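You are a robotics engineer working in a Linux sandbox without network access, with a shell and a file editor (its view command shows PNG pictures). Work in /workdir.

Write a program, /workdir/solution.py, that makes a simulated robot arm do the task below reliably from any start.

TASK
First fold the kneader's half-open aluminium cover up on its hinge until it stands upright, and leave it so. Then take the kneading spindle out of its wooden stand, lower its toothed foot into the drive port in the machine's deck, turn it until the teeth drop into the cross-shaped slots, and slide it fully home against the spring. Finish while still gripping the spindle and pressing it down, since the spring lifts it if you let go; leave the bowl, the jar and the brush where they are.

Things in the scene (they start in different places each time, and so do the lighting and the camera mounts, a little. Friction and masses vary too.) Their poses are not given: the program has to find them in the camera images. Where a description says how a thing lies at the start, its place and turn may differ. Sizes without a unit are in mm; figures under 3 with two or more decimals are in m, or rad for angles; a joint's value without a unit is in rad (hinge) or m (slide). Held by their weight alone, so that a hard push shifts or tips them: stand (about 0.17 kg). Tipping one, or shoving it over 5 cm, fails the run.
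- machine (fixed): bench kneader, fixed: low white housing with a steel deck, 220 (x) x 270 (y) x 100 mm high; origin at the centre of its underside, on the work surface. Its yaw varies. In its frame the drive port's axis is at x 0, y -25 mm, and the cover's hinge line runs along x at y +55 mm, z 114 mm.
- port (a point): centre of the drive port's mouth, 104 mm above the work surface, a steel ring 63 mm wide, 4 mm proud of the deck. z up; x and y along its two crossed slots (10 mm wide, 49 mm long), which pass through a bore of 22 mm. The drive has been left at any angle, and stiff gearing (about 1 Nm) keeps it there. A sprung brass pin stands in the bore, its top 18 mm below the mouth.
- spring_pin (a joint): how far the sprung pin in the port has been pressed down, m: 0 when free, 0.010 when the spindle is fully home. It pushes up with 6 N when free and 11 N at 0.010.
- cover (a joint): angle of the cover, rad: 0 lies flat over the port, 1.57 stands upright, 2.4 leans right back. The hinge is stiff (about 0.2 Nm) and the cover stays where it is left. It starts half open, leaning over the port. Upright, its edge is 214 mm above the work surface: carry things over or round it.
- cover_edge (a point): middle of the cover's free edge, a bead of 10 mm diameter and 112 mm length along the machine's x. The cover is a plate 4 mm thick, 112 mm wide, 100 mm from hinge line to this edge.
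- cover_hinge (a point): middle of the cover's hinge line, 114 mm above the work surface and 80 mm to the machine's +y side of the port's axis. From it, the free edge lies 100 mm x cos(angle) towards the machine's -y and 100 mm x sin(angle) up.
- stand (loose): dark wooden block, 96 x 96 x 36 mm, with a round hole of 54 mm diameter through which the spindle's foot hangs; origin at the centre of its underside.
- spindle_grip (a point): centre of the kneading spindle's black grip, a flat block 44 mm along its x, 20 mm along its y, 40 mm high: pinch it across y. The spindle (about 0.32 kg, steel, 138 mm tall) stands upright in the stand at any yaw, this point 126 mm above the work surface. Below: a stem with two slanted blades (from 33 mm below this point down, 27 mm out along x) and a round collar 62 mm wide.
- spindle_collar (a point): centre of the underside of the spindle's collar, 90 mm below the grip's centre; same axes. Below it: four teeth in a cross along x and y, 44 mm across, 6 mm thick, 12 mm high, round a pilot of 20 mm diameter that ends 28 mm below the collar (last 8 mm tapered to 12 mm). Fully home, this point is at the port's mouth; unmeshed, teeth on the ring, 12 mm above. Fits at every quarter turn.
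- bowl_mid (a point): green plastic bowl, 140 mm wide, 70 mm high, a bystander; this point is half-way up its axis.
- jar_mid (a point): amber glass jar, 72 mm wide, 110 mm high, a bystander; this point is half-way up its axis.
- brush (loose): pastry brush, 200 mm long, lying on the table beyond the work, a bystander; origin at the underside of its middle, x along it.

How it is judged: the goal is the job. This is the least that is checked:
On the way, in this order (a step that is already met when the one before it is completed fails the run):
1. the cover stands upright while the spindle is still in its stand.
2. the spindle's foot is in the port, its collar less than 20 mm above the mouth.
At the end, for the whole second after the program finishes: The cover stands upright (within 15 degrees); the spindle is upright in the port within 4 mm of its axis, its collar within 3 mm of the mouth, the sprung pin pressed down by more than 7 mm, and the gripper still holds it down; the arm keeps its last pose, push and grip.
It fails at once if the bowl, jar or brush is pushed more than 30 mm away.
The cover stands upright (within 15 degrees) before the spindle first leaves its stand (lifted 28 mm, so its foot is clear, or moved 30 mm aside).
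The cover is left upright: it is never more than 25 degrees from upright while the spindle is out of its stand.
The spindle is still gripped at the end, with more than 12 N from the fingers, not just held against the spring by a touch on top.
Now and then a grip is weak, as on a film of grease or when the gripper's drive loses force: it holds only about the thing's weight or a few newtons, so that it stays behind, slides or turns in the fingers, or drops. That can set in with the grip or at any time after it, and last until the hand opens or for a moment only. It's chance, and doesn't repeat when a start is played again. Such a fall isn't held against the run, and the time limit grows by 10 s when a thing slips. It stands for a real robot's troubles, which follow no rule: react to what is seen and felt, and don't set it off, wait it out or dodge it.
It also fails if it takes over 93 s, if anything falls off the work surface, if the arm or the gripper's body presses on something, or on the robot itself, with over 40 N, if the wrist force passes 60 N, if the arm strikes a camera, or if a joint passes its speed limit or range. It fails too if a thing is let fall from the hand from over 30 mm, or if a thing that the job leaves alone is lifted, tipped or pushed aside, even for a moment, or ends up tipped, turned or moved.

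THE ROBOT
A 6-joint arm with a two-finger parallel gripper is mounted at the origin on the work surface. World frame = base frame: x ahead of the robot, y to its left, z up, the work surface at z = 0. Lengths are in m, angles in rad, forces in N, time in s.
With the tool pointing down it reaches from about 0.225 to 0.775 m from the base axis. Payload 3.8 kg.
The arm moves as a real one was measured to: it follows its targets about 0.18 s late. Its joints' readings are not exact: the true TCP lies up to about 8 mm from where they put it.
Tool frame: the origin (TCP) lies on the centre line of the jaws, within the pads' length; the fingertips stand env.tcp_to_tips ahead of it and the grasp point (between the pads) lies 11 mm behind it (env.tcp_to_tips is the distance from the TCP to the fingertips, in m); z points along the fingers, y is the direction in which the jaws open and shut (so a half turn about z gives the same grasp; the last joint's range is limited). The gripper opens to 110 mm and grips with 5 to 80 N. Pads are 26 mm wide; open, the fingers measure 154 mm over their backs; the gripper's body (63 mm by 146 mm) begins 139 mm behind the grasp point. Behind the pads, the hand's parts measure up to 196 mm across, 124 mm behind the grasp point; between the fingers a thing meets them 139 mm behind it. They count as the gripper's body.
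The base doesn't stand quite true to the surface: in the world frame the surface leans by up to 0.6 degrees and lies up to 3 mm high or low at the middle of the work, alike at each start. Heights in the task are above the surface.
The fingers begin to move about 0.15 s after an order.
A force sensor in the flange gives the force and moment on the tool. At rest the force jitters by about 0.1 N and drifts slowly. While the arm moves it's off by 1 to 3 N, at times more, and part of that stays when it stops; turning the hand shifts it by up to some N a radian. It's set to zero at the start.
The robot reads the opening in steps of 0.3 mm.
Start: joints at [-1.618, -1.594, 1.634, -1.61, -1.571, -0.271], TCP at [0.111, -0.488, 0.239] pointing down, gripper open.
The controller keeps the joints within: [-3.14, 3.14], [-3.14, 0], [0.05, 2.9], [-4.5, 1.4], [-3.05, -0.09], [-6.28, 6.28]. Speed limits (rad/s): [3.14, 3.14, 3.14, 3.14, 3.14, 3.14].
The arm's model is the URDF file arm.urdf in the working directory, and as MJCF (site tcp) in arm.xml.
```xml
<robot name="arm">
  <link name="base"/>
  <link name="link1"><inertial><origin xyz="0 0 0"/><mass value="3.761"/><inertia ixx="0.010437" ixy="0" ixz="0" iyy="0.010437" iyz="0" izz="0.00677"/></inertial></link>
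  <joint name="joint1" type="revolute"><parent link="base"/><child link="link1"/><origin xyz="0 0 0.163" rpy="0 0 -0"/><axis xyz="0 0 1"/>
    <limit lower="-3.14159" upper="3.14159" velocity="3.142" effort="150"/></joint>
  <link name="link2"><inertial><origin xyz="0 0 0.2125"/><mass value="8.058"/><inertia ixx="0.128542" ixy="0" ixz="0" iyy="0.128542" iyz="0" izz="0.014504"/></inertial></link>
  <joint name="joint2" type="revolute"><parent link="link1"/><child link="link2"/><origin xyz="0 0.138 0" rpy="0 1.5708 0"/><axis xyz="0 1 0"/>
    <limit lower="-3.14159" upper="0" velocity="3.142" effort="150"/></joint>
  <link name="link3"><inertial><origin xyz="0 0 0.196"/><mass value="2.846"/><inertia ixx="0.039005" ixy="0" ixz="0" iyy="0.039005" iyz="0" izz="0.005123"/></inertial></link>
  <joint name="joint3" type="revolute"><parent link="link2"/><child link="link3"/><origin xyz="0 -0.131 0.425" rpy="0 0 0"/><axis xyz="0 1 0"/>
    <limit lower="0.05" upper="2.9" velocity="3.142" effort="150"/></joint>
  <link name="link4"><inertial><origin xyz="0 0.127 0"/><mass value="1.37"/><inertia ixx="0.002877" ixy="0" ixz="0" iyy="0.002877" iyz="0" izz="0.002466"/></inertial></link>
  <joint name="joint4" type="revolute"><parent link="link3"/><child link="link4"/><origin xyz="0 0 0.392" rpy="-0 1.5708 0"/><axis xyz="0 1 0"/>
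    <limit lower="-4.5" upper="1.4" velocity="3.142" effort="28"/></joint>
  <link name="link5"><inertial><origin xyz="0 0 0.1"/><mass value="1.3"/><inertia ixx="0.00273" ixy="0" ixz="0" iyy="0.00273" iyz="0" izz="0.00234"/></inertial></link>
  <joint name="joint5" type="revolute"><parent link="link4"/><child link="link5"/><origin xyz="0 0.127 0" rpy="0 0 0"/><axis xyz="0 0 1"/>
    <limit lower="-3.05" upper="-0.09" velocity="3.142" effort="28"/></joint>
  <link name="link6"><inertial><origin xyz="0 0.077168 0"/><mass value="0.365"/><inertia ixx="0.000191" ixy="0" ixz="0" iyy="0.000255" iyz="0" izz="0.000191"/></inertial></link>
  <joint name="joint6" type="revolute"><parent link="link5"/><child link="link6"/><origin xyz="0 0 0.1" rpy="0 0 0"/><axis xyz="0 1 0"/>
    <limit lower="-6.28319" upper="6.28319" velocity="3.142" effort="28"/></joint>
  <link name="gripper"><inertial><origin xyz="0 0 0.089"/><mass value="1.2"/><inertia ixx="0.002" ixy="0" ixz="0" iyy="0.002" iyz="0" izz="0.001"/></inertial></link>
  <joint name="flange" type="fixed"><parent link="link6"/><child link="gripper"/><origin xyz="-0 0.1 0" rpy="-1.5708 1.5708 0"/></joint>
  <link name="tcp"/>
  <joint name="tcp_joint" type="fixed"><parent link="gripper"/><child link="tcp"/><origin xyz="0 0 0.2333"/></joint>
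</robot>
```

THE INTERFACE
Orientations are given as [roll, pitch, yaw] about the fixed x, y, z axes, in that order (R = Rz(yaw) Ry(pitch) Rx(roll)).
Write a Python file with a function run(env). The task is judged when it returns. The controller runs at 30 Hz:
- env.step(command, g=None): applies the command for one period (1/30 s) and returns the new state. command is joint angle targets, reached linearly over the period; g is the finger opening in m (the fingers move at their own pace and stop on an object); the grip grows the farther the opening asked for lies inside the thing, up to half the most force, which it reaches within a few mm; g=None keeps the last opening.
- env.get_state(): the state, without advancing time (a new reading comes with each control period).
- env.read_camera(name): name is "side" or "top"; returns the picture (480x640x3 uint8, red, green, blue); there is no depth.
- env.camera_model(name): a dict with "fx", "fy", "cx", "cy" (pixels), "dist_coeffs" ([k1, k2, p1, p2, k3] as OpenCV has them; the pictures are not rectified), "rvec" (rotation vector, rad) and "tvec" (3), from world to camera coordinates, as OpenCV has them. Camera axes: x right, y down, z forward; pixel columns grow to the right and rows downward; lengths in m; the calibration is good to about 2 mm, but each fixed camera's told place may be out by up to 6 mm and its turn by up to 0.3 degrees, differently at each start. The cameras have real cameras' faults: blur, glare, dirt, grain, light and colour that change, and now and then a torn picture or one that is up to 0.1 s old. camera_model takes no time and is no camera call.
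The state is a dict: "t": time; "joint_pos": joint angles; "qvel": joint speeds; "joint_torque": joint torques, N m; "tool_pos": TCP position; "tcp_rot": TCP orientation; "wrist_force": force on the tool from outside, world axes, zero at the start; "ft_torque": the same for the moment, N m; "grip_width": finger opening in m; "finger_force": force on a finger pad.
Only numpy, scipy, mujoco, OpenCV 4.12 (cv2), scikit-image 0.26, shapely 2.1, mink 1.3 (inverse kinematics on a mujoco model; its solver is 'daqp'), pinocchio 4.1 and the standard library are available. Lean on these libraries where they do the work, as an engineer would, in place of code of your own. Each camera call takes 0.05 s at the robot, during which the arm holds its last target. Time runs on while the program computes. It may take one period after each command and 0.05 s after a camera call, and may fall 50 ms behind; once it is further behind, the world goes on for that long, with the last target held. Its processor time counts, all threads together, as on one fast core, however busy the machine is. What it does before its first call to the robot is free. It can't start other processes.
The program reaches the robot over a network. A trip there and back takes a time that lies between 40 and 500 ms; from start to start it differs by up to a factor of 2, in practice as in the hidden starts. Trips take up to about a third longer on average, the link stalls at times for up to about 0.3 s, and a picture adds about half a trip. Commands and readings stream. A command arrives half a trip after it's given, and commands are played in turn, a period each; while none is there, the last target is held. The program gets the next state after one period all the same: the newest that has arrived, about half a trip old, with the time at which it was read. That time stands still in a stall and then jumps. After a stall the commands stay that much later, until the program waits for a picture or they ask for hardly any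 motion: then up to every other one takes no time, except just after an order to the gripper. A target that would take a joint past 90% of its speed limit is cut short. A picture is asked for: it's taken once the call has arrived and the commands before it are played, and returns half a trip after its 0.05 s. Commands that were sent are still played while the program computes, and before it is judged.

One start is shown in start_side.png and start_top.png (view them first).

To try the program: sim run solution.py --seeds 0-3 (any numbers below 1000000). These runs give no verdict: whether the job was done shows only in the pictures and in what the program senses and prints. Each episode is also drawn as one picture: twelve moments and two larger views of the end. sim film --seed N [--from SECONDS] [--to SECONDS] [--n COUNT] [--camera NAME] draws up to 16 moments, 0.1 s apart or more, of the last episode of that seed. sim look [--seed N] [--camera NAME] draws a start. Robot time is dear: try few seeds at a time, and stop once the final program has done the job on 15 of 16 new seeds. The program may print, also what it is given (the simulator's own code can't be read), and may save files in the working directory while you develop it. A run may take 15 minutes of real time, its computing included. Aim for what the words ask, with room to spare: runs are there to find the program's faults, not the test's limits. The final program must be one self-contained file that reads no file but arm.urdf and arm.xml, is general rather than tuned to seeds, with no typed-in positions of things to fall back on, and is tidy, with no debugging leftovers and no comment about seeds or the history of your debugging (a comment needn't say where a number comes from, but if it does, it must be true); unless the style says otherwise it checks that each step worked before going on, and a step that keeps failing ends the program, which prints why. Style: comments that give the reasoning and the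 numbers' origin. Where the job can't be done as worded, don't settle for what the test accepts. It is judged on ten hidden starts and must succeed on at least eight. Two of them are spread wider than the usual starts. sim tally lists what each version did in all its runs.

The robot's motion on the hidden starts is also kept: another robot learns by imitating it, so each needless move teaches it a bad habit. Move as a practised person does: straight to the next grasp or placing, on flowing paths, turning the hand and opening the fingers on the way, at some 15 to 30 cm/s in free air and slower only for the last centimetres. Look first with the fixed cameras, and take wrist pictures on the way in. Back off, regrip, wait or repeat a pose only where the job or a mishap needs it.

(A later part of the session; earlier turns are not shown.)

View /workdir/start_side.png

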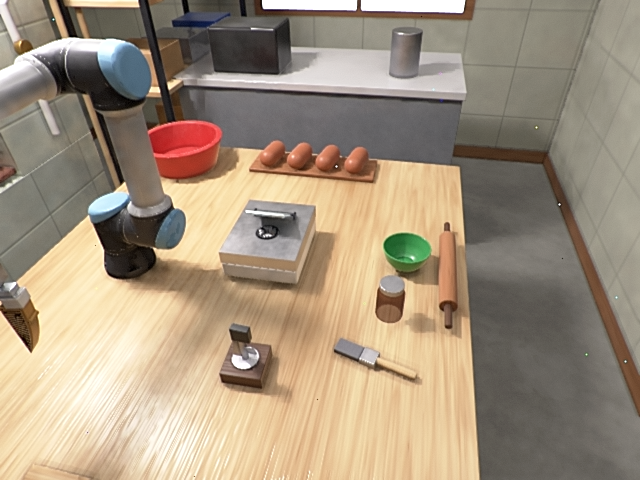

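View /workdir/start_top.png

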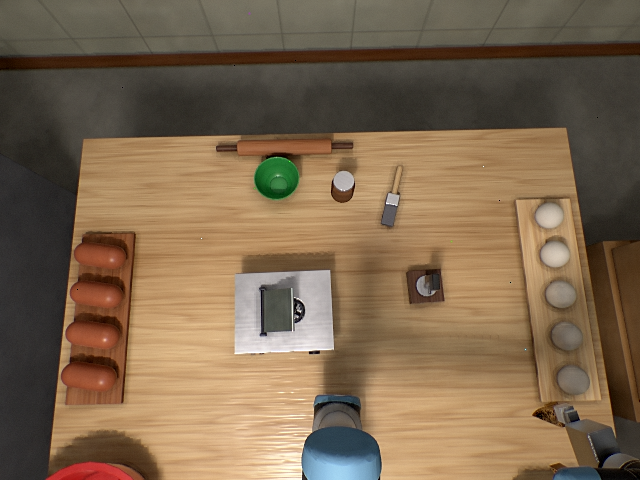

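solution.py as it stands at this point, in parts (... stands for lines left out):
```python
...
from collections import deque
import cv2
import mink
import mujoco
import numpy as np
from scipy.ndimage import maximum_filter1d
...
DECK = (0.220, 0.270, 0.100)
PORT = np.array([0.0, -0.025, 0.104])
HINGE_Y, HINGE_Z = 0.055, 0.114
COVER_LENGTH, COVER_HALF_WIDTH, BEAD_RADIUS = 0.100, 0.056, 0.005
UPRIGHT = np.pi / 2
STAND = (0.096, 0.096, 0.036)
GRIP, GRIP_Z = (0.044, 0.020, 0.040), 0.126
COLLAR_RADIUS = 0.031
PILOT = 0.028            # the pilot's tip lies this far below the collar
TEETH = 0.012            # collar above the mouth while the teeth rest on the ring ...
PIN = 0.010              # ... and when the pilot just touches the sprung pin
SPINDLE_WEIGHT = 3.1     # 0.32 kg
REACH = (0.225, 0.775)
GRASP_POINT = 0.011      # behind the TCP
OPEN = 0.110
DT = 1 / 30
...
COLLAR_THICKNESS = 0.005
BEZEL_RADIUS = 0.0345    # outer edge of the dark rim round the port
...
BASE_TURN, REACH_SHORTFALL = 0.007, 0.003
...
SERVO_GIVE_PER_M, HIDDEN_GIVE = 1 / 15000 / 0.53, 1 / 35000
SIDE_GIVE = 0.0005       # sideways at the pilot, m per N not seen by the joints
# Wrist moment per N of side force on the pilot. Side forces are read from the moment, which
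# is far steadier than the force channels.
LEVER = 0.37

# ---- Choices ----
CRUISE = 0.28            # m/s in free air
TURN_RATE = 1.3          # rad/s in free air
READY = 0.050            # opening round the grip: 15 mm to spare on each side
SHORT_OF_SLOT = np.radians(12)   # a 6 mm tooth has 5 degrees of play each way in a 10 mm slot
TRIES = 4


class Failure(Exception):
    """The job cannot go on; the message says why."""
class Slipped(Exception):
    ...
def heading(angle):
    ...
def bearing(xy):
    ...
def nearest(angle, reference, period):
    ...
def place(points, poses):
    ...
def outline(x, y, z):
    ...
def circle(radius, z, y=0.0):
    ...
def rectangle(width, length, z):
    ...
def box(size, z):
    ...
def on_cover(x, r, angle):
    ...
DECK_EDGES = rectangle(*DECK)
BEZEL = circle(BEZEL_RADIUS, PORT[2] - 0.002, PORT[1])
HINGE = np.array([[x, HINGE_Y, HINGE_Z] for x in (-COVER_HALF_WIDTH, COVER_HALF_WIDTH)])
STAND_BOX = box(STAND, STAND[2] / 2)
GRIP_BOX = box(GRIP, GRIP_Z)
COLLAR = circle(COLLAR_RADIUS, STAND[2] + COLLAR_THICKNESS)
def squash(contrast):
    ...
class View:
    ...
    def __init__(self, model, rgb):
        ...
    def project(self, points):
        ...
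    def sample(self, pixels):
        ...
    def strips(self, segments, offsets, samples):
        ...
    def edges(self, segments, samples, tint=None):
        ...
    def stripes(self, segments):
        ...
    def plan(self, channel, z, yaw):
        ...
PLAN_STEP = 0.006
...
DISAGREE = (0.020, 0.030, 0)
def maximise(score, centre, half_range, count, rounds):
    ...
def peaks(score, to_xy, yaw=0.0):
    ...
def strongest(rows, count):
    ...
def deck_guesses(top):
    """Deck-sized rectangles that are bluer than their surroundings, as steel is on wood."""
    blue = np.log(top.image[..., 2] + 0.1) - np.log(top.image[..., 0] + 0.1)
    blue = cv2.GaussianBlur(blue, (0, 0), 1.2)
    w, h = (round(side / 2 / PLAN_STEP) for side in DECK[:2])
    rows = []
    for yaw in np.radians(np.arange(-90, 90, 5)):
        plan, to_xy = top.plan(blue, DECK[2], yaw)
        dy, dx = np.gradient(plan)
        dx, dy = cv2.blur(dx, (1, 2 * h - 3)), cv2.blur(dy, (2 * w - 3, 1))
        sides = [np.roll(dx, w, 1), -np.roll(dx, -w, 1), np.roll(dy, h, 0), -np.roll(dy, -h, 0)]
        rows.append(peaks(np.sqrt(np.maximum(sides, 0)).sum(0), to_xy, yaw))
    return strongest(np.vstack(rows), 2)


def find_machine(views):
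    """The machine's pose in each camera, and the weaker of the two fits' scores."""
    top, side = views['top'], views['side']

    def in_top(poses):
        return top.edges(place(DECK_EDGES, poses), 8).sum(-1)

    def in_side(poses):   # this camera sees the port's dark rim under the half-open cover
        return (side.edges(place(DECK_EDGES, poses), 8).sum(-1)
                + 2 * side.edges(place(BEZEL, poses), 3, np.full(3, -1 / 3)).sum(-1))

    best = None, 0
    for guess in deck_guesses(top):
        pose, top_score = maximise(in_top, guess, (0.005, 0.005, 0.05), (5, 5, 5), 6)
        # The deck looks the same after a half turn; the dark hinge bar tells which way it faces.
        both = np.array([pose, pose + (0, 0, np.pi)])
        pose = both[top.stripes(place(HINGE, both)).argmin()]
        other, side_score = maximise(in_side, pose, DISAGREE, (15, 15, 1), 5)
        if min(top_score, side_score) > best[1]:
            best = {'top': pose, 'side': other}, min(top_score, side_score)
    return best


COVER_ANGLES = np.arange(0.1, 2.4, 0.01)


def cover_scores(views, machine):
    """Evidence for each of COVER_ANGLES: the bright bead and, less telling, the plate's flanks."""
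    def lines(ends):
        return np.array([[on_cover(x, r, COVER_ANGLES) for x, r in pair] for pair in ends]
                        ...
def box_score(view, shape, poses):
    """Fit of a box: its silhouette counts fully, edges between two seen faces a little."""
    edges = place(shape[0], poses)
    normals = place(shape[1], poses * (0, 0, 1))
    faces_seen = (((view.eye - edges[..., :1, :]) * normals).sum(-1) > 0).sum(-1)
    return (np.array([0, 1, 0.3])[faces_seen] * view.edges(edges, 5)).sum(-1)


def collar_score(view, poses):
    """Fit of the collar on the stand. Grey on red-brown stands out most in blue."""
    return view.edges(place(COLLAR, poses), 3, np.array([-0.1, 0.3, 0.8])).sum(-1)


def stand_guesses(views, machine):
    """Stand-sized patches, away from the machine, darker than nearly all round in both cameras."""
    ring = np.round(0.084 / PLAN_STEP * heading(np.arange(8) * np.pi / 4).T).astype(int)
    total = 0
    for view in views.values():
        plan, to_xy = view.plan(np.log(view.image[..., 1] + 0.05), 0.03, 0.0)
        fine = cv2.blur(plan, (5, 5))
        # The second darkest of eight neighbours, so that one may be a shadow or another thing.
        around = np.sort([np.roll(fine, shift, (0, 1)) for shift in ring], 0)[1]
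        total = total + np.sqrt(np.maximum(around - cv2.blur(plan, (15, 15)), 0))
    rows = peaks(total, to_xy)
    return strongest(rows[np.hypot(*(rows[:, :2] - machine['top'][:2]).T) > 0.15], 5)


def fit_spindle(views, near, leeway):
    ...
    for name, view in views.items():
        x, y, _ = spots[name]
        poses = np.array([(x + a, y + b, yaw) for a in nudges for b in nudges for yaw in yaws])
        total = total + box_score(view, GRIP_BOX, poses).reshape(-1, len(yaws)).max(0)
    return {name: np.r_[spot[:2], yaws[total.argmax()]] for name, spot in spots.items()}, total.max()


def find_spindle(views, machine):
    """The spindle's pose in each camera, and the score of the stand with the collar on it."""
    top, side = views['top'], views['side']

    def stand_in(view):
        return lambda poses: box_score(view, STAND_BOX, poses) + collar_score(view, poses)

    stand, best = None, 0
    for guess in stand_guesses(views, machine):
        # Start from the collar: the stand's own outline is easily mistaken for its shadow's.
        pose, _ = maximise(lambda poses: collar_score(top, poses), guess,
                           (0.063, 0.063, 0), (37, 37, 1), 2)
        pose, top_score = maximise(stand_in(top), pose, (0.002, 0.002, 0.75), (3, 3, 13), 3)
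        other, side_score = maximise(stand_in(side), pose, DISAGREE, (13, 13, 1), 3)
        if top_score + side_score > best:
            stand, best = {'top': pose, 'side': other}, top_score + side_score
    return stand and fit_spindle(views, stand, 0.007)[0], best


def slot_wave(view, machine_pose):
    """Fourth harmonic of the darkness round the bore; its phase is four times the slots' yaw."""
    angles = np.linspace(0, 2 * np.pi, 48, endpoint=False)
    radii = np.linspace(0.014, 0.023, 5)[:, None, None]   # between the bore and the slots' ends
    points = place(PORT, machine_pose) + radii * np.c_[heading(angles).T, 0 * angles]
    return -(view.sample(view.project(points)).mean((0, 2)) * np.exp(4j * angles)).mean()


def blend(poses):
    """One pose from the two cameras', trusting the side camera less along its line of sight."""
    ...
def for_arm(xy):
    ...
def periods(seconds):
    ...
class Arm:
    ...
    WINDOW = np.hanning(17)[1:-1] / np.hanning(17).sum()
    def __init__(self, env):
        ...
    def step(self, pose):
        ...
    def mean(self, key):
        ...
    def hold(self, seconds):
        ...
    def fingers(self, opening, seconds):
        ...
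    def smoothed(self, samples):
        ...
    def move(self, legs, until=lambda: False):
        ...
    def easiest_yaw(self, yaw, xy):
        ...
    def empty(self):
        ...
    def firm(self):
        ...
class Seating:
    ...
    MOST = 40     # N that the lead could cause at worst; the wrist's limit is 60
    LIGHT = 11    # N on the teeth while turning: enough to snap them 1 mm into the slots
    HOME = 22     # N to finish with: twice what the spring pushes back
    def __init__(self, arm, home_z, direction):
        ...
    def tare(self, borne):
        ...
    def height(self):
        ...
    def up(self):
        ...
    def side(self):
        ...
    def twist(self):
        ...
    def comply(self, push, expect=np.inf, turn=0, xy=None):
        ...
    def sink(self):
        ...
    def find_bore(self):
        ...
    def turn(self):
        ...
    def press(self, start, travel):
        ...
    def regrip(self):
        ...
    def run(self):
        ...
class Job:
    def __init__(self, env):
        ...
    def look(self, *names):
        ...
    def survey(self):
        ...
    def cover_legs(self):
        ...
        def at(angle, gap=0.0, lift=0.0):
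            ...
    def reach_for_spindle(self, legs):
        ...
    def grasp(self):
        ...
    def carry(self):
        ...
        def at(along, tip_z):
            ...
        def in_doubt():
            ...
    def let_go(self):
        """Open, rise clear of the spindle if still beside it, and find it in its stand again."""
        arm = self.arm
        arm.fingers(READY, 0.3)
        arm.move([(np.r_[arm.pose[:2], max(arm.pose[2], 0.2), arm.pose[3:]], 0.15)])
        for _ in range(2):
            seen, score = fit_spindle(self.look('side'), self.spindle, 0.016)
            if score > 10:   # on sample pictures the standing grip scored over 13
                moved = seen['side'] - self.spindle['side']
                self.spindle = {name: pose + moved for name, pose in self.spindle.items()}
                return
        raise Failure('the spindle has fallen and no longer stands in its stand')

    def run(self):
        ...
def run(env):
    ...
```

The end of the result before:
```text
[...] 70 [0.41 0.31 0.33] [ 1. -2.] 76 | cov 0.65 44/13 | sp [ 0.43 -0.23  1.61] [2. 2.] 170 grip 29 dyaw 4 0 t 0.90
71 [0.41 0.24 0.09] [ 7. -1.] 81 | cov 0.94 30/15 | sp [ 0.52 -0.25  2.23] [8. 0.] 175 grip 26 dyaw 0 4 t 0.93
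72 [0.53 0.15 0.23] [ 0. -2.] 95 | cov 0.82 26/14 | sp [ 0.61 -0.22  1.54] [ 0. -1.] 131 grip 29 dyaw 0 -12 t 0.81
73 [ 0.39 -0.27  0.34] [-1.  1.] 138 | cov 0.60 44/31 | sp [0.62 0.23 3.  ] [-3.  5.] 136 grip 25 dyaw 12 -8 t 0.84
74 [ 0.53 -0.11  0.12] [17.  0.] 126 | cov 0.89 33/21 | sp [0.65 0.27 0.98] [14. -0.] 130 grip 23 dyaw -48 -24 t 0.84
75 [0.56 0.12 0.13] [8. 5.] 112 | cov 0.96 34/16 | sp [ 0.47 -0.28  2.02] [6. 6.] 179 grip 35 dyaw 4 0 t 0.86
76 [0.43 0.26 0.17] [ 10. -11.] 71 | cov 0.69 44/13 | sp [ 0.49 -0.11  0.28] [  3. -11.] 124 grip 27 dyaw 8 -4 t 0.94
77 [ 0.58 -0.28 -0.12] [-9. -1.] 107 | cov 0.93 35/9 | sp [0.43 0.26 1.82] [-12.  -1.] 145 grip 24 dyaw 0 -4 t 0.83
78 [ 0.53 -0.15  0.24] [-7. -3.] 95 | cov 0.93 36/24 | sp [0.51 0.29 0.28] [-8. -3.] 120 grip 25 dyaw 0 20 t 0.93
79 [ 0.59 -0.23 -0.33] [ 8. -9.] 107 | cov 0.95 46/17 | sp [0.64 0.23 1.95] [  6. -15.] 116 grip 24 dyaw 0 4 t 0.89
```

```bash
cd /workdir; python - <<'E'
import pickle,cv2,numpy as np
R=[]
for n in ('top','side'):
    R.append(np.hstack([cv2.resize(pickle.load(open(f'data/s{s}.pkl','rb'))['im'][n][0][130:430,180:500,::-1],None,fx=1.5,fy=1.5) for s in (39,61,69,59)]))
cv2.imwrite('pics/c.png',np.vstack(R))
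E
```

View /workdir/pics/c.png

View /workdir/pics/a.png

View /workdir/pics/b.png

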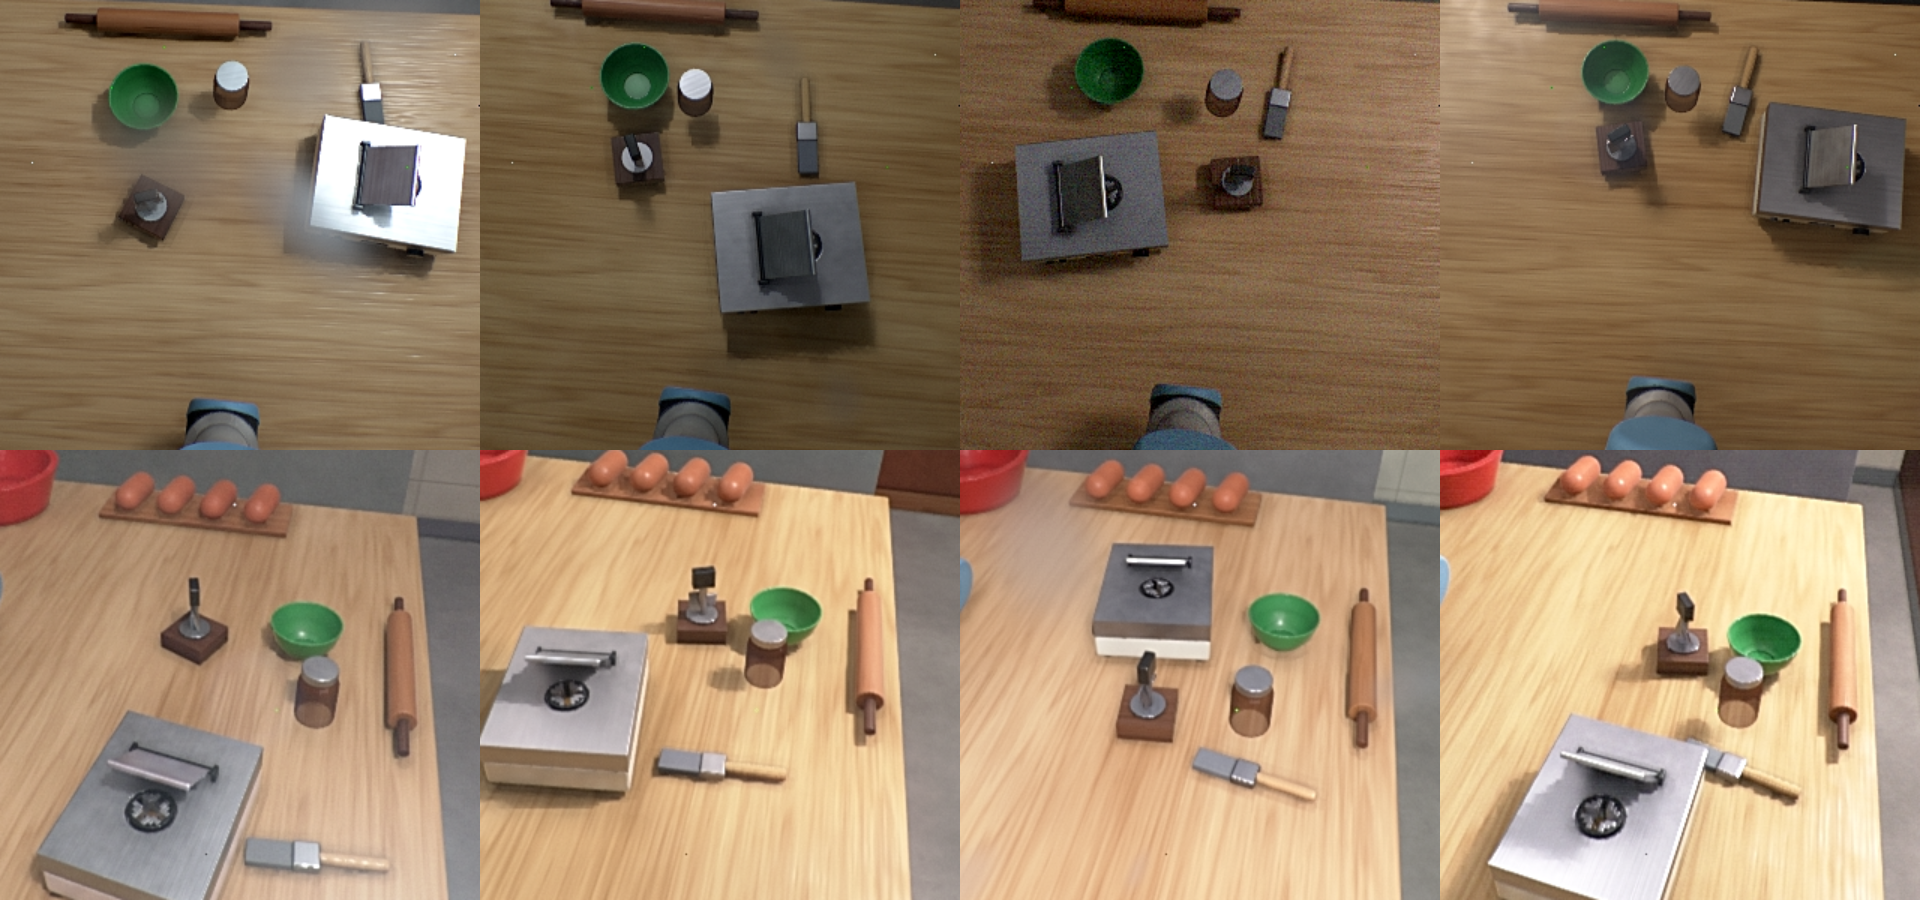

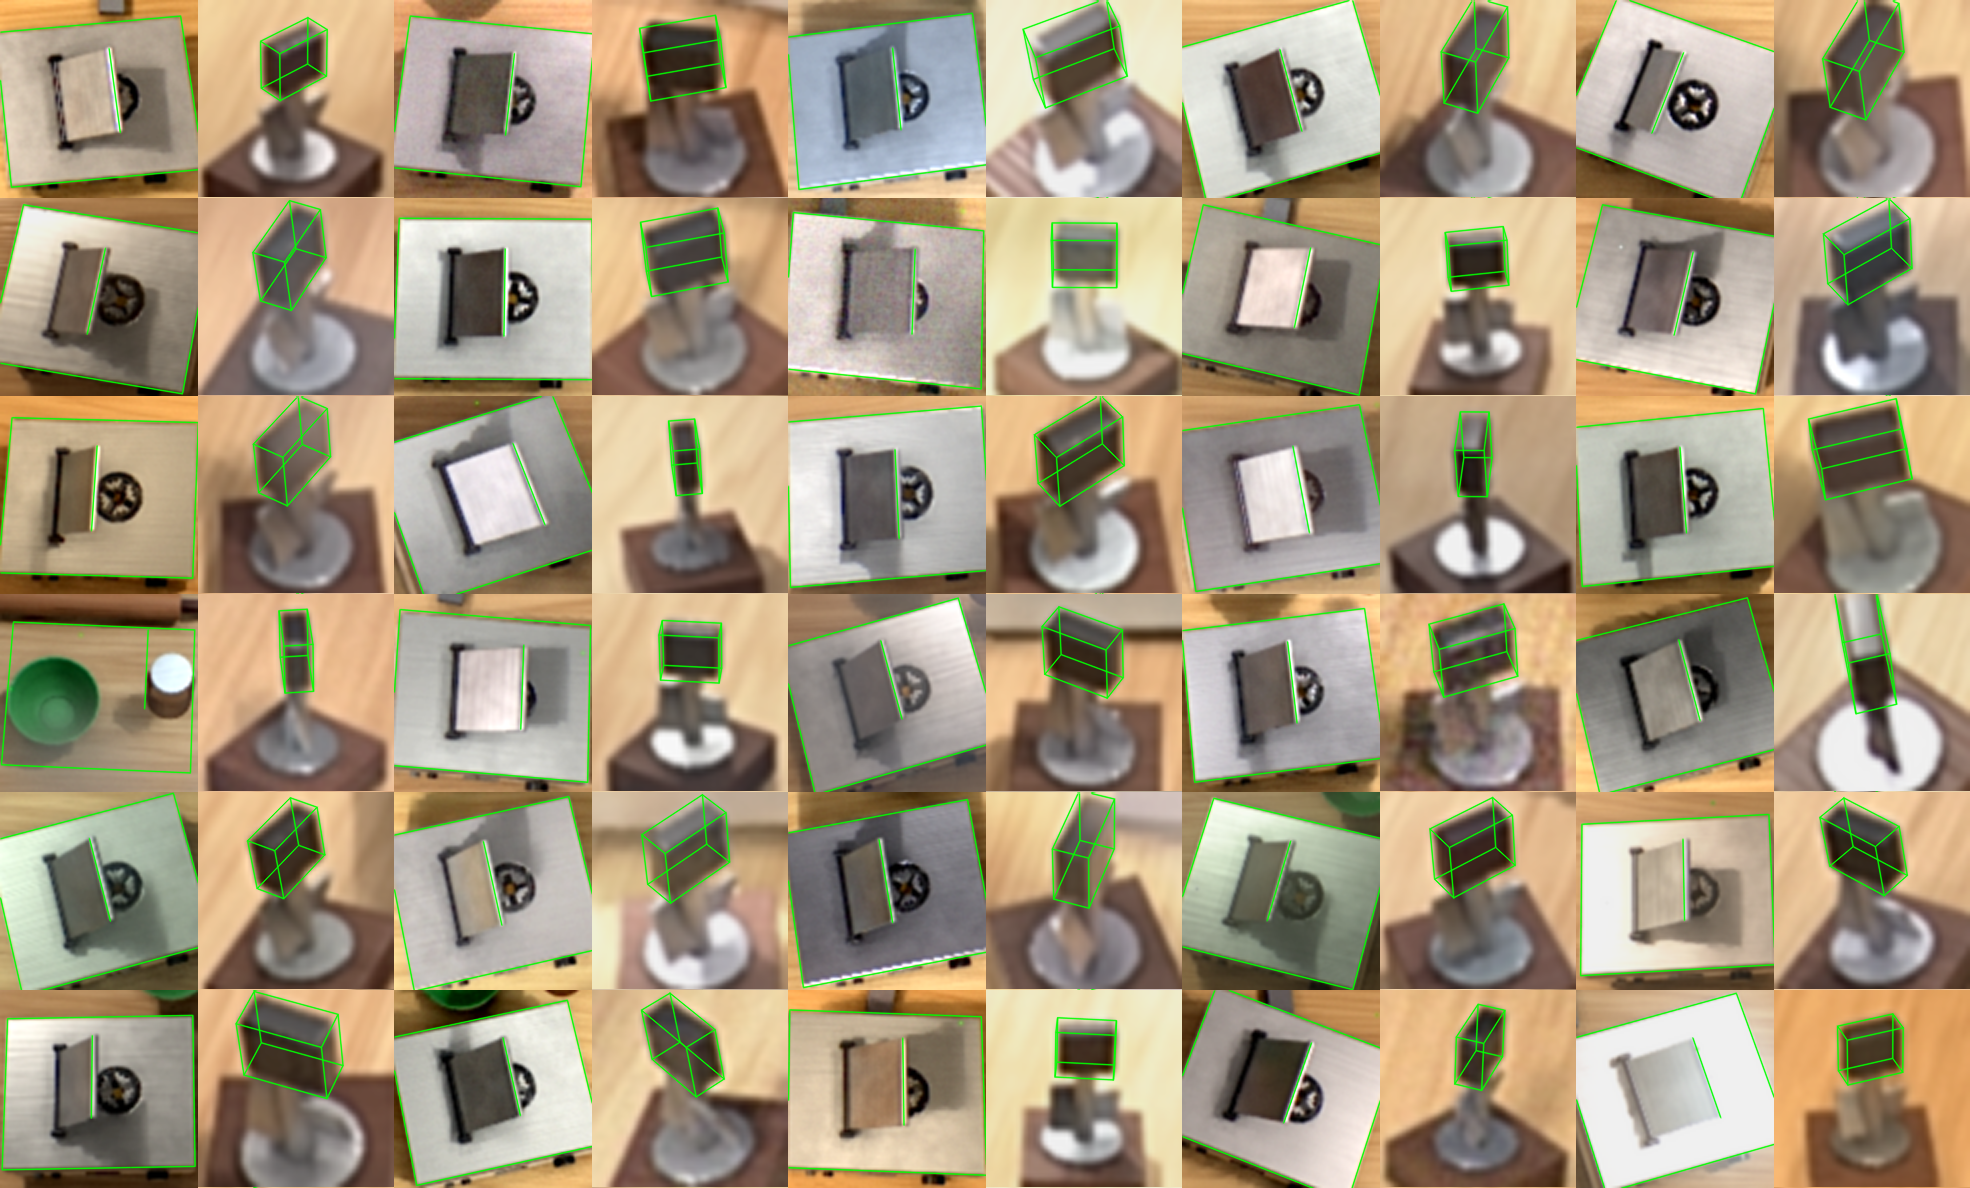

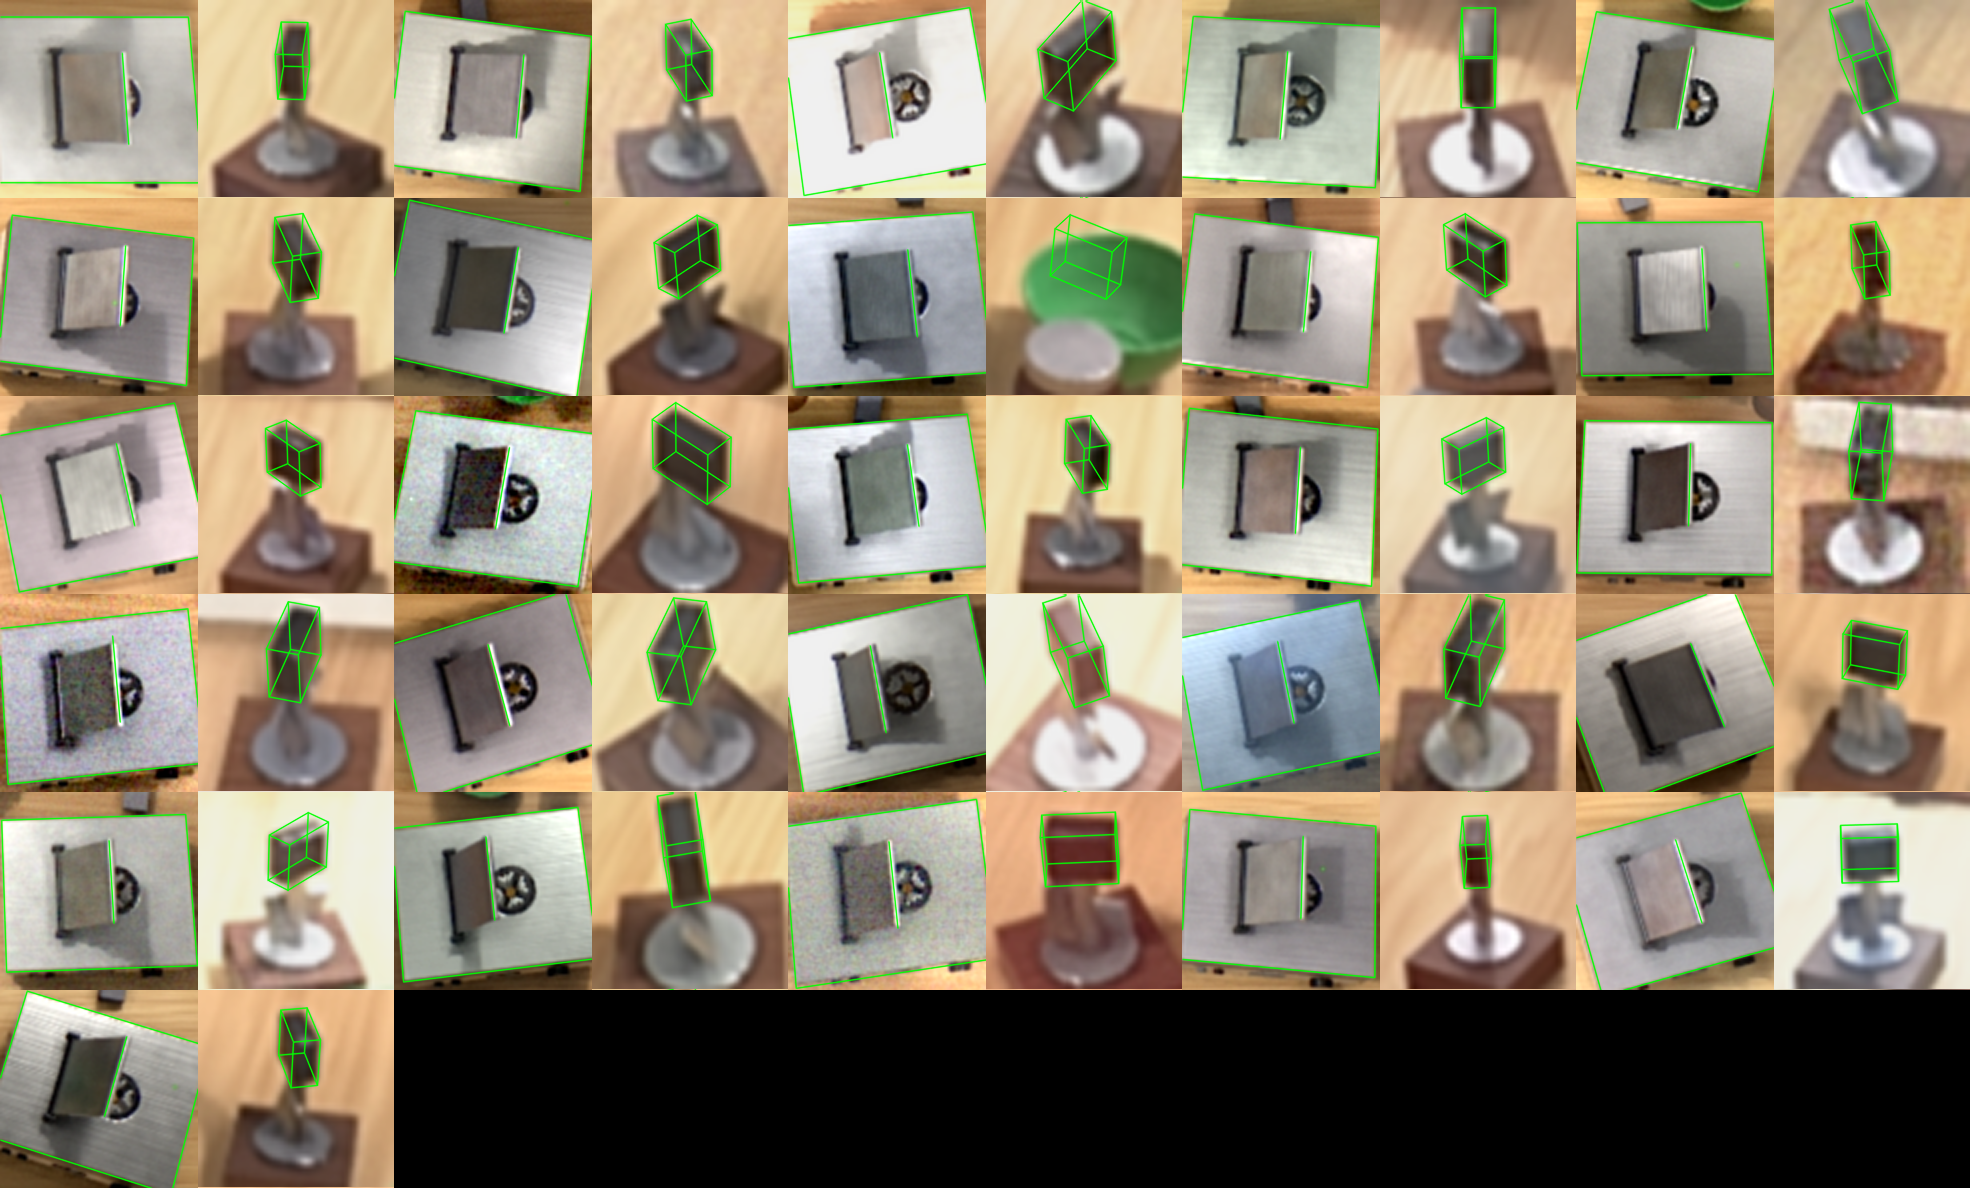

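```bash
cd /workdir; python - <<'E'
s=open('solution.py').read()
def rep(a,b):
    global s
    assert s.count(a)==1,(s.count(a),a); s=s.replace(a,b)
def between(a,b,new):
    global s
    i=s.index(a); j=s.index(b,i); s=s[:i]+new+s[j:]
rep('''    """Deck-sized rectangles that are bluer than their surroundings, as steel is on wood."""
    blue = np.log(top.image[..., 2] + 0.1) - np.log(top.image[..., 0] + 0.1)
''','''    """Deck-sized rectangles that are bluer than the wood round them or, in glare, brighter."""
    blue = np.log(top.image[..., 2] + 0.1) - 0.7 * np.log(top.image[..., 0] + 0.1)
''')
between("    best = None, 0\n    for guess in deck_guesses","COVER_ANGLES =",'''    fits = [maximise(in_top, guess, (0.005, 0.005, 0.05), (5, 5, 5), 6) for guess in deck_guesses(top)]
    if not fits:
        return None, 0
    pose, top_score = max(fits, key=lambda fit: fit[1])
    # The deck looks the same after a half turn; the port and the dark hinge bar do not.
    ways = []
    for turned in (pose, pose + (0, 0, np.pi)):
        other, side_score = maximise(in_side, turned, DISAGREE, (15, 15, 1), 5)
        ways.append((side_score - top.stripes(place(HINGE, turned))[0], side_score, turned, other))
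    _, side_score, pose, other = max(ways, key=lambda way: way[0])
    return {'top': pose, 'side': other}, min(top_score, side_score)


''')
rep("return strongest(np.vstack(rows), 2)","return strongest(np.vstack(rows), 4)")
rep('''    """Fit of the collar on the stand. Grey on red-brown stands out most in blue."""
    return view.edges(place(COLLAR, poses), 3, np.array([-0.1, 0.3, 0.8])).sum(-1)
''','''    return view.edges(place(COLLAR, poses), 3, COLLAR_TINT).sum(-1)
''')
rep("def collar_score(","COLLAR_TINT = np.array([-0.1, 0.3, 0.8], np.float32)   # grey on red-brown shows most in blue\n\n\ndef collar_score(")
between("def stand_guesses(","def find_spindle(",'''def collar_guesses(views, machine):
    """Places, away from the machine, where both cameras see a pale disc of the collar's size."""
    x, y = PLAN_STEP * np.mgrid[-7:8, -7:8][::-1]
    radius = np.hypot(x, y) + 1e-9
    rim = np.exp(-((radius - COLLAR_RADIUS) / 0.004) ** 2) / radius
    discs = {}
    for name, view in views.items():
        plan, to_xy = view.plan(view.image @ COLLAR_TINT, STAND[2] + COLLAR_THICKNESS, 0.0)
        dy, dx = np.gradient(plan)
        # Nearly the edge's direction alone, so that a dim collar beats a bright straight edge.
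        strength = np.hypot(dx, dy) + 0.02
        discs[name] = -cv2.filter2D(dx / strength, -1, rim * x) - cv2.filter2D(dy / strength, -1, rim * y)
    rows = peaks(discs['top'] + 0.5 * cv2.dilate(discs['side'], np.ones((9, 7))), to_xy)
    return strongest(rows[np.hypot(*(rows[:, :2] - machine['top'][:2]).T) > 0.15], 5)


def fit_collar(view, near, leeway):
    count = int(leeway / 0.001) | 1
    return maximise(lambda poses: collar_score(view, poses), near,
                    (leeway, leeway, 0), (count, count, 1), 4)[0]


GRIP_YAWS = np.radians(np.arange(0, 180, 4))


def grip_scores(view, spot):
    """Evidence for each of GRIP_YAWS that the black grip stands above the collar at `spot`."""
    nudges = (-0.0015, 0, 0.0015)   # allow for the collar fit's own error, half a pixel
    poses = np.array([(spot[0] + a, spot[1] + b, yaw) for a in nudges for b in nudges
                      for yaw in GRIP_YAWS])
    return box_score(view, GRIP_BOX, poses).reshape(-1, len(GRIP_YAWS)).max(0)


''')
between("    stand, best = None, 0\n","def slot_wave(",'''    stand, best = None, 0
    for guess in collar_guesses(views, machine):
        pose, top_score = maximise(stand_in(top), fit_collar(top, guess, 0.007),
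                                   (0.002, 0.002, 0.75), (3, 3, 13), 3)
        other, side_score = maximise(stand_in(side), pose, DISAGREE, (13, 13, 1), 3)
        if top_score + side_score > best:
            stand, best = {'top': pose, 'side': other}, top_score + side_score
    if stand is None:
        return None, 0
    # The foot has 5 mm of play in the stand's hole.
    spots = {name: fit_collar(view, stand[name], 0.007) for name, view in views.items()}
    scores = sum(grip_scores(view, spots[name]) for name, view in views.items())
    yaw = GRIP_YAWS[scores.argmax()]
    return {name: np.r_[spot[:2], yaw] for name, spot in spots.items()}, best + scores.max()


''')
rep("and the score of the stand with the collar on it.","and the summed score of stand, collar and grip.")
rep('''            seen, score = fit_spindle(self.look('side'), self.spindle, 0.016)
            if score > 10:   # on sample pictures the standing grip scored over 13
                moved = seen['side'] - self.spindle['side']
''','''            side = self.look('side')['side']   # the wrist may hide the stand from above
            spot = fit_collar(side, self.spindle['side'], 0.016)
            if grip_scores(side, spot).max() > 14:   # 20 or more on sample pictures
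                moved = spot - self.spindle['side']   # the jaws left it square to themselves
''')
rep("READY = 0.050            # opening round the grip: 15 mm to spare on each side","READY = 0.056            # opening round the grip: 18 mm to spare on each side")
open('solution.py','w').write(s)
E
cat > dev/p2.py <<'E'
import sys,pickle,time,os; sys.path[:0]=['.','dev']
import solution as S, numpy as np, cv2
np.set_printoptions(suppress=True,linewidth=200)
G=S.collar_guesses
for s in range(200):
    if not os.path.exists(f'data/s{s}.pkl'): continue
    d=pickle.load(open(f'data/s{s}.pkl','rb')); t=time.time()
    V={n:S.View(d['cams'][n],d['im'][n][0]) for n in ('top','side')}
    S.collar_guesses=G
    m,ms=S.find_machine(V); sp,ss=S.find_spindle(V,m); c=S.cover_scores(V,m); th=S.COVER_ANGLES[c.argmax()]; t=time.time()-t
    rank=np.argmin([np.hypot(*(g-m['top'])[:2]) for g in S.deck_guesses(V['top'])]); g=G(V,m); rk=np.argmin([np.hypot(*(x-sp['top'])[:2]) for x in g])
    S.collar_guesses=lambda *a:[x for i,x in enumerate(g) if i!=rk]; false=S.find_spindle(V,m)[1]
    print(s,m['top'].round(2),'%.0f'%ms,rank,'| %.2f'%th,'|',sp['top'].round(2),((sp['side']-sp['top']-m['side']+m['top'])[:2]*1e3).round(),'%.0f/%.0f'%(ss,false),rk,'%.0f'%S.grip_scores(V['side'],sp['side']).max(),'t %.1f'%t)
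E
python dev/p2.py
```

```text
0 [ 0.52  0.24 -0.34] 98 0 | 0.86 | [ 0.59 -0.18  1.4 ] [1. 4.] 201/81 0 29 t 0.7
1 [ 0.53 -0.12  0.31] 94 0 | 0.68 | [0.42 0.25 2.51] [1. 2.] 160/88 2 25 t 0.7
2 [ 0.54  0.13 -0.29] 106 0 | 0.76 | [ 0.62 -0.16  2.65] [-1.  5.] 219/96 0 25 t 0.7
3 [ 0.42 -0.2   0.06] 90 0 | 0.88 | [0.39 0.18 2.86] [ 2. -6.] 187/84 0 26 t 0.7
4 [ 0.49  0.27 -0.29] 92 0 | 0.95 | [ 0.55 -0.12  2.65] [-0.  3.] 169/83 0 25 t 0.6
5 [ 0.41 -0.27 -0.16] 104 0 | 0.92 | [0.42 0.2  2.37] [-2.  3.] 182/85 0 23 t 0.7
6 [ 0.5   0.16 -0.09] 101 0 | 0.90 | [ 0.51 -0.23  1.61] [-4.  5.] 216/84 0 22 t 0.7
7 [ 0.55 -0.26 -0.19] 98 0 | 0.78 | [0.46 0.09 2.3 ] [ 1. -0.] 220/89 0 26 t 0.7
8 [0.47 0.21 0.2 ] 89 0 | 0.89 | [ 0.45 -0.27  1.82] [-2.  5.] 231/86 0 26 t 0.6
9 [ 0.61 -0.26  0.19] 107 0 | 0.96 | [0.51 0.18 2.09] [1. 2.] 179/97 1 24 t 0.6
10 [ 0.48  0.12 -0.25] 107 0 | 0.90 | [ 0.45 -0.16  0.7 ] [-1.  1.] 173/85 0 20 t 0.5
11 [ 0.47  0.09 -0.33] 96 0 | 0.62 | [ 0.43 -0.28  0.  ] [1. 0.] 170/84 0 30 t 0.7
12 [ 0.42 -0.17 -0.23] 158 0 | 0.72 | [0.54 0.29 1.68] [-3.  1.] 163/81 0 22 t 0.7
13 [ 0.5  -0.29 -0.17] 115 0 | 0.90 | [0.56 0.26 1.54] [-3. -1.] 167/80 0 23 t 0.8
14 [ 0.59 -0.29  0.26] 142 0 | 0.72 | [0.64 0.22 0.91] [-2. -2.] 166/86 0 25 t 0.6
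15 [ 0.49  0.12 -0.32] 95 0 | 0.57 | [ 0.56 -0.35  2.86] [-1.  3.] 239/85 1 31 t 0.4
16 [ 0.59 -0.35 -0.1 ] 130 0 | 0.93 | [0.41 0.21 2.44] [ 1. -1.] 171/93 0 27 t 0.7
17 [ 0.57  0.18 -0.09] 93 0 | 0.92 | [ 0.61 -0.21  1.95] [2. 3.] 165/85 1 25 t 0.6
18 [0.66 0.23 0.1 ] 90 0 | 0.86 | [ 0.4  -0.19  0.56] [-3.  1.] 191/72 0 26 t 0.6
19 [ 0.51 -0.15 -0.3 ] 130 0 | 0.83 | [0.42 0.14 3.07] [-1.  2.] 173/87 0 25 t 0.8
20 [ 0.56 -0.21  0.02] 123 0 | 0.58 | [0.47 0.1  3.  ] [ 1. -3.] 180/87 0 24 t 0.6
21 [ 0.55  0.16 -0.29] 120 0 | 0.91 | [ 0.46 -0.12  1.26] [-3.  4.] 215/95 0 26 t 0.7
22 [ 0.41 -0.26  0.11] 102 0 | 0.66 | [0.48 0.05 0.14] [-1.  3.] 158/88 0 33 t 0.7
23 [ 0.53  0.12 -0.28] 118 0 | 0.68 | [ 0.63 -0.16  1.75] [2. 1.] 231/81 0 30 t 0.6
24 [ 0.47 -0.15  0.01] 97 0 | 0.90 | [0.52 0.12 0.98] [-0. -2.] 205/97 0 27 t 0.7
25 [ 0.51  0.09 -0.09] 98 0 | 0.62 | [ 0.53 -0.2   0.42] [-3. -1.] 182/85 1 30 t 0.7
26 [0.55 0.23 0.14] 97 0 | 0.64 | [ 0.5  -0.32  0.7 ] [-0.  3.] 211/87 0 30 t 0.6
27 [0.44 0.15 0.28] 105 0 | 0.73 | [ 0.61 -0.22  1.4 ] [-4.  3.] 202/89 1 29 t 0.8
28 [ 0.45  0.21 -0.32] 91 0 | 0.94 | [ 0.59 -0.33  1.4 ] [-5.  6.] 190/76 1 28 t 0.7
29 [ 0.5   0.28 -0.16] 89 0 | 0.82 | [ 0.51 -0.2   1.4 ] [-4. -0.] 197/73 0 26 t 0.7
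30 [0.45 0.1  0.07] 107 0 | 0.75 | [ 0.5  -0.2   0.49] [0. 2.] 181/82 2 30 t 0.7
31 [ 0.52 -0.22 -0.02] 124 0 | 0.71 | [0.59 0.09 0.21] [-2. -1.] 201/80 0 25 t 0.7
32 [ 0.63 -0.13 -0.12] 87 0 | 0.75 | [0.46 0.21 0.42] [-1.  4.] 158/82 0 30 t 0.7
33 [ 0.51  0.29 -0.17] 96 0 | 0.64 | [ 0.55 -0.23  0.91] [1. 4.] 201/91 0 28 t 0.5
34 [0.45 0.21 0.11] 99 0 | 0.91 | [ 0.54 -0.21  1.26] [-4.  1.] 194/80 0 22 t 0.8
35 [ 0.48 -0.35  0.31] 119 0 | 0.56 | [0.42 0.23 1.95] [ 2. -8.] 186/81 0 26 t 0.7
36 [ 0.38  0.25 -0.07] 81 0 | 0.65 | [ 0.58 -0.26  0.56] [ 21. -15.] 130/88 3 31 t 0.7
37 [ 0.47 -0.2   0.14] 100 0 | 0.85 | [0.51 0.08 1.75] [ 1. -1.] 179/88 0 25 t 0.7
38 [0.42 0.16 0.09] 97 0 | 0.72 | [ 0.49 -0.32  0.49] [  3. -20.] 144/72 2 35 t 0.7
39 [ 0.6  -0.31 -0.13] 154 0 | 0.65 | [0.54 0.14 1.88] [ 2. -5.] 148/83 0 24 t 0.7
40 [ 0.51 -0.21 -0.13] 98 0 | 0.66 | [0.51 0.18 0.14] [4. 3.] 204/91 0 27 t 0.7
41 [0.56 0.16 0.22] 106 0 | 0.80 | [ 0.6  -0.11  2.86] [0. 3.] 177/77 0 27 t 0.8
42 [0.53 0.09 0.13] 102 0 | 0.74 | [ 0.6  -0.23  0.56] [-1.  1.] 169/85 3 31 t 0.7
43 [0.54 0.04 0.24] 85 0 | 0.74 | [ 0.53 -0.35  2.09] [-0.  5.] 261/84 0 34 t 0.8
44 [0.53 0.15 0.33] 120 0 | 0.87 | [ 0.41 -0.12  1.33] [-3.  2.] 214/93 0 31 t 0.8
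45 [0.49 0.06 0.22] 109 0 | 0.96 | [ 0.57 -0.2   0.98] [-1.  4.] 181/82 0 22 t 0.8
46 [0.54 0.18 0.08] 93 0 | 0.86 | [ 0.64 -0.23  1.4 ] [-1.  0.] 198/76 0 23 t 0.7
47 [ 0.62  0.24 -0.28] 114 0 | 0.82 | [ 0.53 -0.13  0.91] [-3.  4.] 187/84 0 32 t 0.8
48 [0.6  0.27 0.13] 123 0 | 0.67 | [ 0.43 -0.2   2.79] [-1.  1.] 195/85 0 31 t 0.7
49 [0.57 0.18 0.08] 100 0 | 0.96 | [ 0.54 -0.36  3.07] [ 2. -1.] 261/97 0 29 t 0.7
50 [0.57 0.09 0.33] 114 0 | 0.60 | [ 0.4  -0.2   2.58] [2. 8.] 218/90 0 31 t 0.7
51 [ 0.51 -0.22  0.04] 110 0 | 0.98 | [0.59 0.24 0.14] [-2. -1.] 186/87 0 28 t 0.6
52 [ 0.51 -0.22 -0.35] 132 0 | 0.95 | [0.64 0.13 1.4 ] [ 1. -2.] 176/88 0 25 t 0.7
53 [ 0.54 -0.32  0.3 ] 116 0 | 0.63 | [0.58 0.18 0.56] [2. 4.] 172/84 0 25 t 0.8
54 [ 0.38 -0.32  0.05] 104 0 | 0.88 | [0.49 0.2  1.75] [ 3. -1.] 201/88 0 26 t 0.7
55 [ 0.46 -0.18 -0.19] 125 0 | 0.63 | [0.53 0.17 2.16] [-1.  4.] 150/84 0 25 t 0.7
56 [0.44 0.13 0.15] 100 0 | 0.92 | [ 0.5  -0.24  1.33] [0. 4.] 221/85 0 32 t 0.7
57 [ 0.46  0.2  -0.11] 120 0 | 0.81 | [ 0.57 -0.13  1.82] [1. 2.] 216/94 0 28 t 0.7
58 [ 0.61  0.09 -0.16] 93 0 | 0.76 | [ 0.42 -0.26  2.3 ] [-3.  6.] 200/75 0 22 t 0.5
59 [ 0.61 -0.33 -0.09] 99 0 | 0.90 | [0.64 0.08 2.02] [ 1. -0.] 130/79 1 28 t 0.6
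60 [ 0.46 -0.21 -0.21] 127 0 | 0.92 | [0.43 0.11 1.12] [-1.  2.] 186/74 0 28 t 0.7
61 [ 0.46 -0.17  0.14] 123 0 | 0.67 | [0.61 0.13 0.42] [ 0. -2.] 173/92 0 30 t 0.6
62 [ 0.57 -0.16 -0.15] 106 0 | 0.61 | [0.49 0.11 2.51] [-2. -1.] 155/86 0 29 t 0.7
63 [ 0.53 -0.27  0.01] 96 0 | 0.71 | [ 0.77 -0.04  2.3 ] [ 8. -6.] 86/82 1 11 t 0.7
64 [ 0.51 -0.12  0.05] 106 0 | 0.61 | [0.56 0.29 2.37] [ 2. -1.] 171/79 0 27 t 0.7
65 [ 0.61  0.23 -0.23] 93 0 | 0.66 | [ 0.64 -0.12  2.58] [-1. 10.] 235/87 0 28 t 0.7
66 [ 0.54 -0.2   0.1 ] 106 0 | 0.66 | [0.65 0.27 2.02] [-1. -7.] 180/89 2 26 t 0.8
67 [ 0.45 -0.24 -0.15] 116 0 | 0.97 | [0.47 0.22 0.98] [-0.  0.] 184/92 0 23 t 0.8
68 [0.58 0.14 0.09] 131 0 | 0.67 | [ 0.57 -0.12  1.68] [-0.  3.] 201/79 0 29 t 0.7
69 [0.52 0.18 0.16] 100 0 | 0.55 | [ 0.58 -0.09  1.54] [1. 1.] 161/81 1 27 t 0.7
70 [0.41 0.31 0.33] 76 0 | 0.65 | [ 0.43 -0.23  1.61] [0. 3.] 224/88 0 29 t 0.7
71 [0.41 0.24 0.09] 81 0 | 0.94 | [ 0.52 -0.25  2.23] [1. 1.] 221/65 0 26 t 0.8
72 [0.53 0.15 0.23] 95 0 | 0.82 | [ 0.61 -0.22  1.54] [0. 2.] 168/68 0 29 t 0.6
73 [ 0.39 -0.27  0.34] 138 0 | 0.60 | [0.62 0.23 3.  ] [-2.  4.] 178/88 0 25 t 0.6
74 [ 0.53 -0.11  0.12] 126 0 | 0.89 | [0.65 0.27 0.98] [-2. -0.] 170/80 0 23 t 0.8
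75 [0.56 0.12 0.13] 112 0 | 0.96 | [ 0.47 -0.28  2.02] [-3.  1.] 236/96 0 35 t 0.7
76 [0.43 0.26 0.17] 71 0 | 0.69 | [ 0.49 -0.11  0.21] [-7. -0.] 163/65 0 27 t 0.7
77 [ 0.58 -0.28 -0.12] 107 0 | 0.93 | [0.43 0.26 1.82] [-4. -1.] 192/72 0 24 t 0.8
78 [ 0.53 -0.15  0.24] 95 0 | 0.93 | [0.51 0.29 0.28] [-1. -0.] 160/83 0 25 t 0.7
79 [ 0.59 -0.23 -0.33] 107 0 | 0.95 | [0.64 0.23 1.95] [-2. -6.] 159/78 1 24 t 0.9
```

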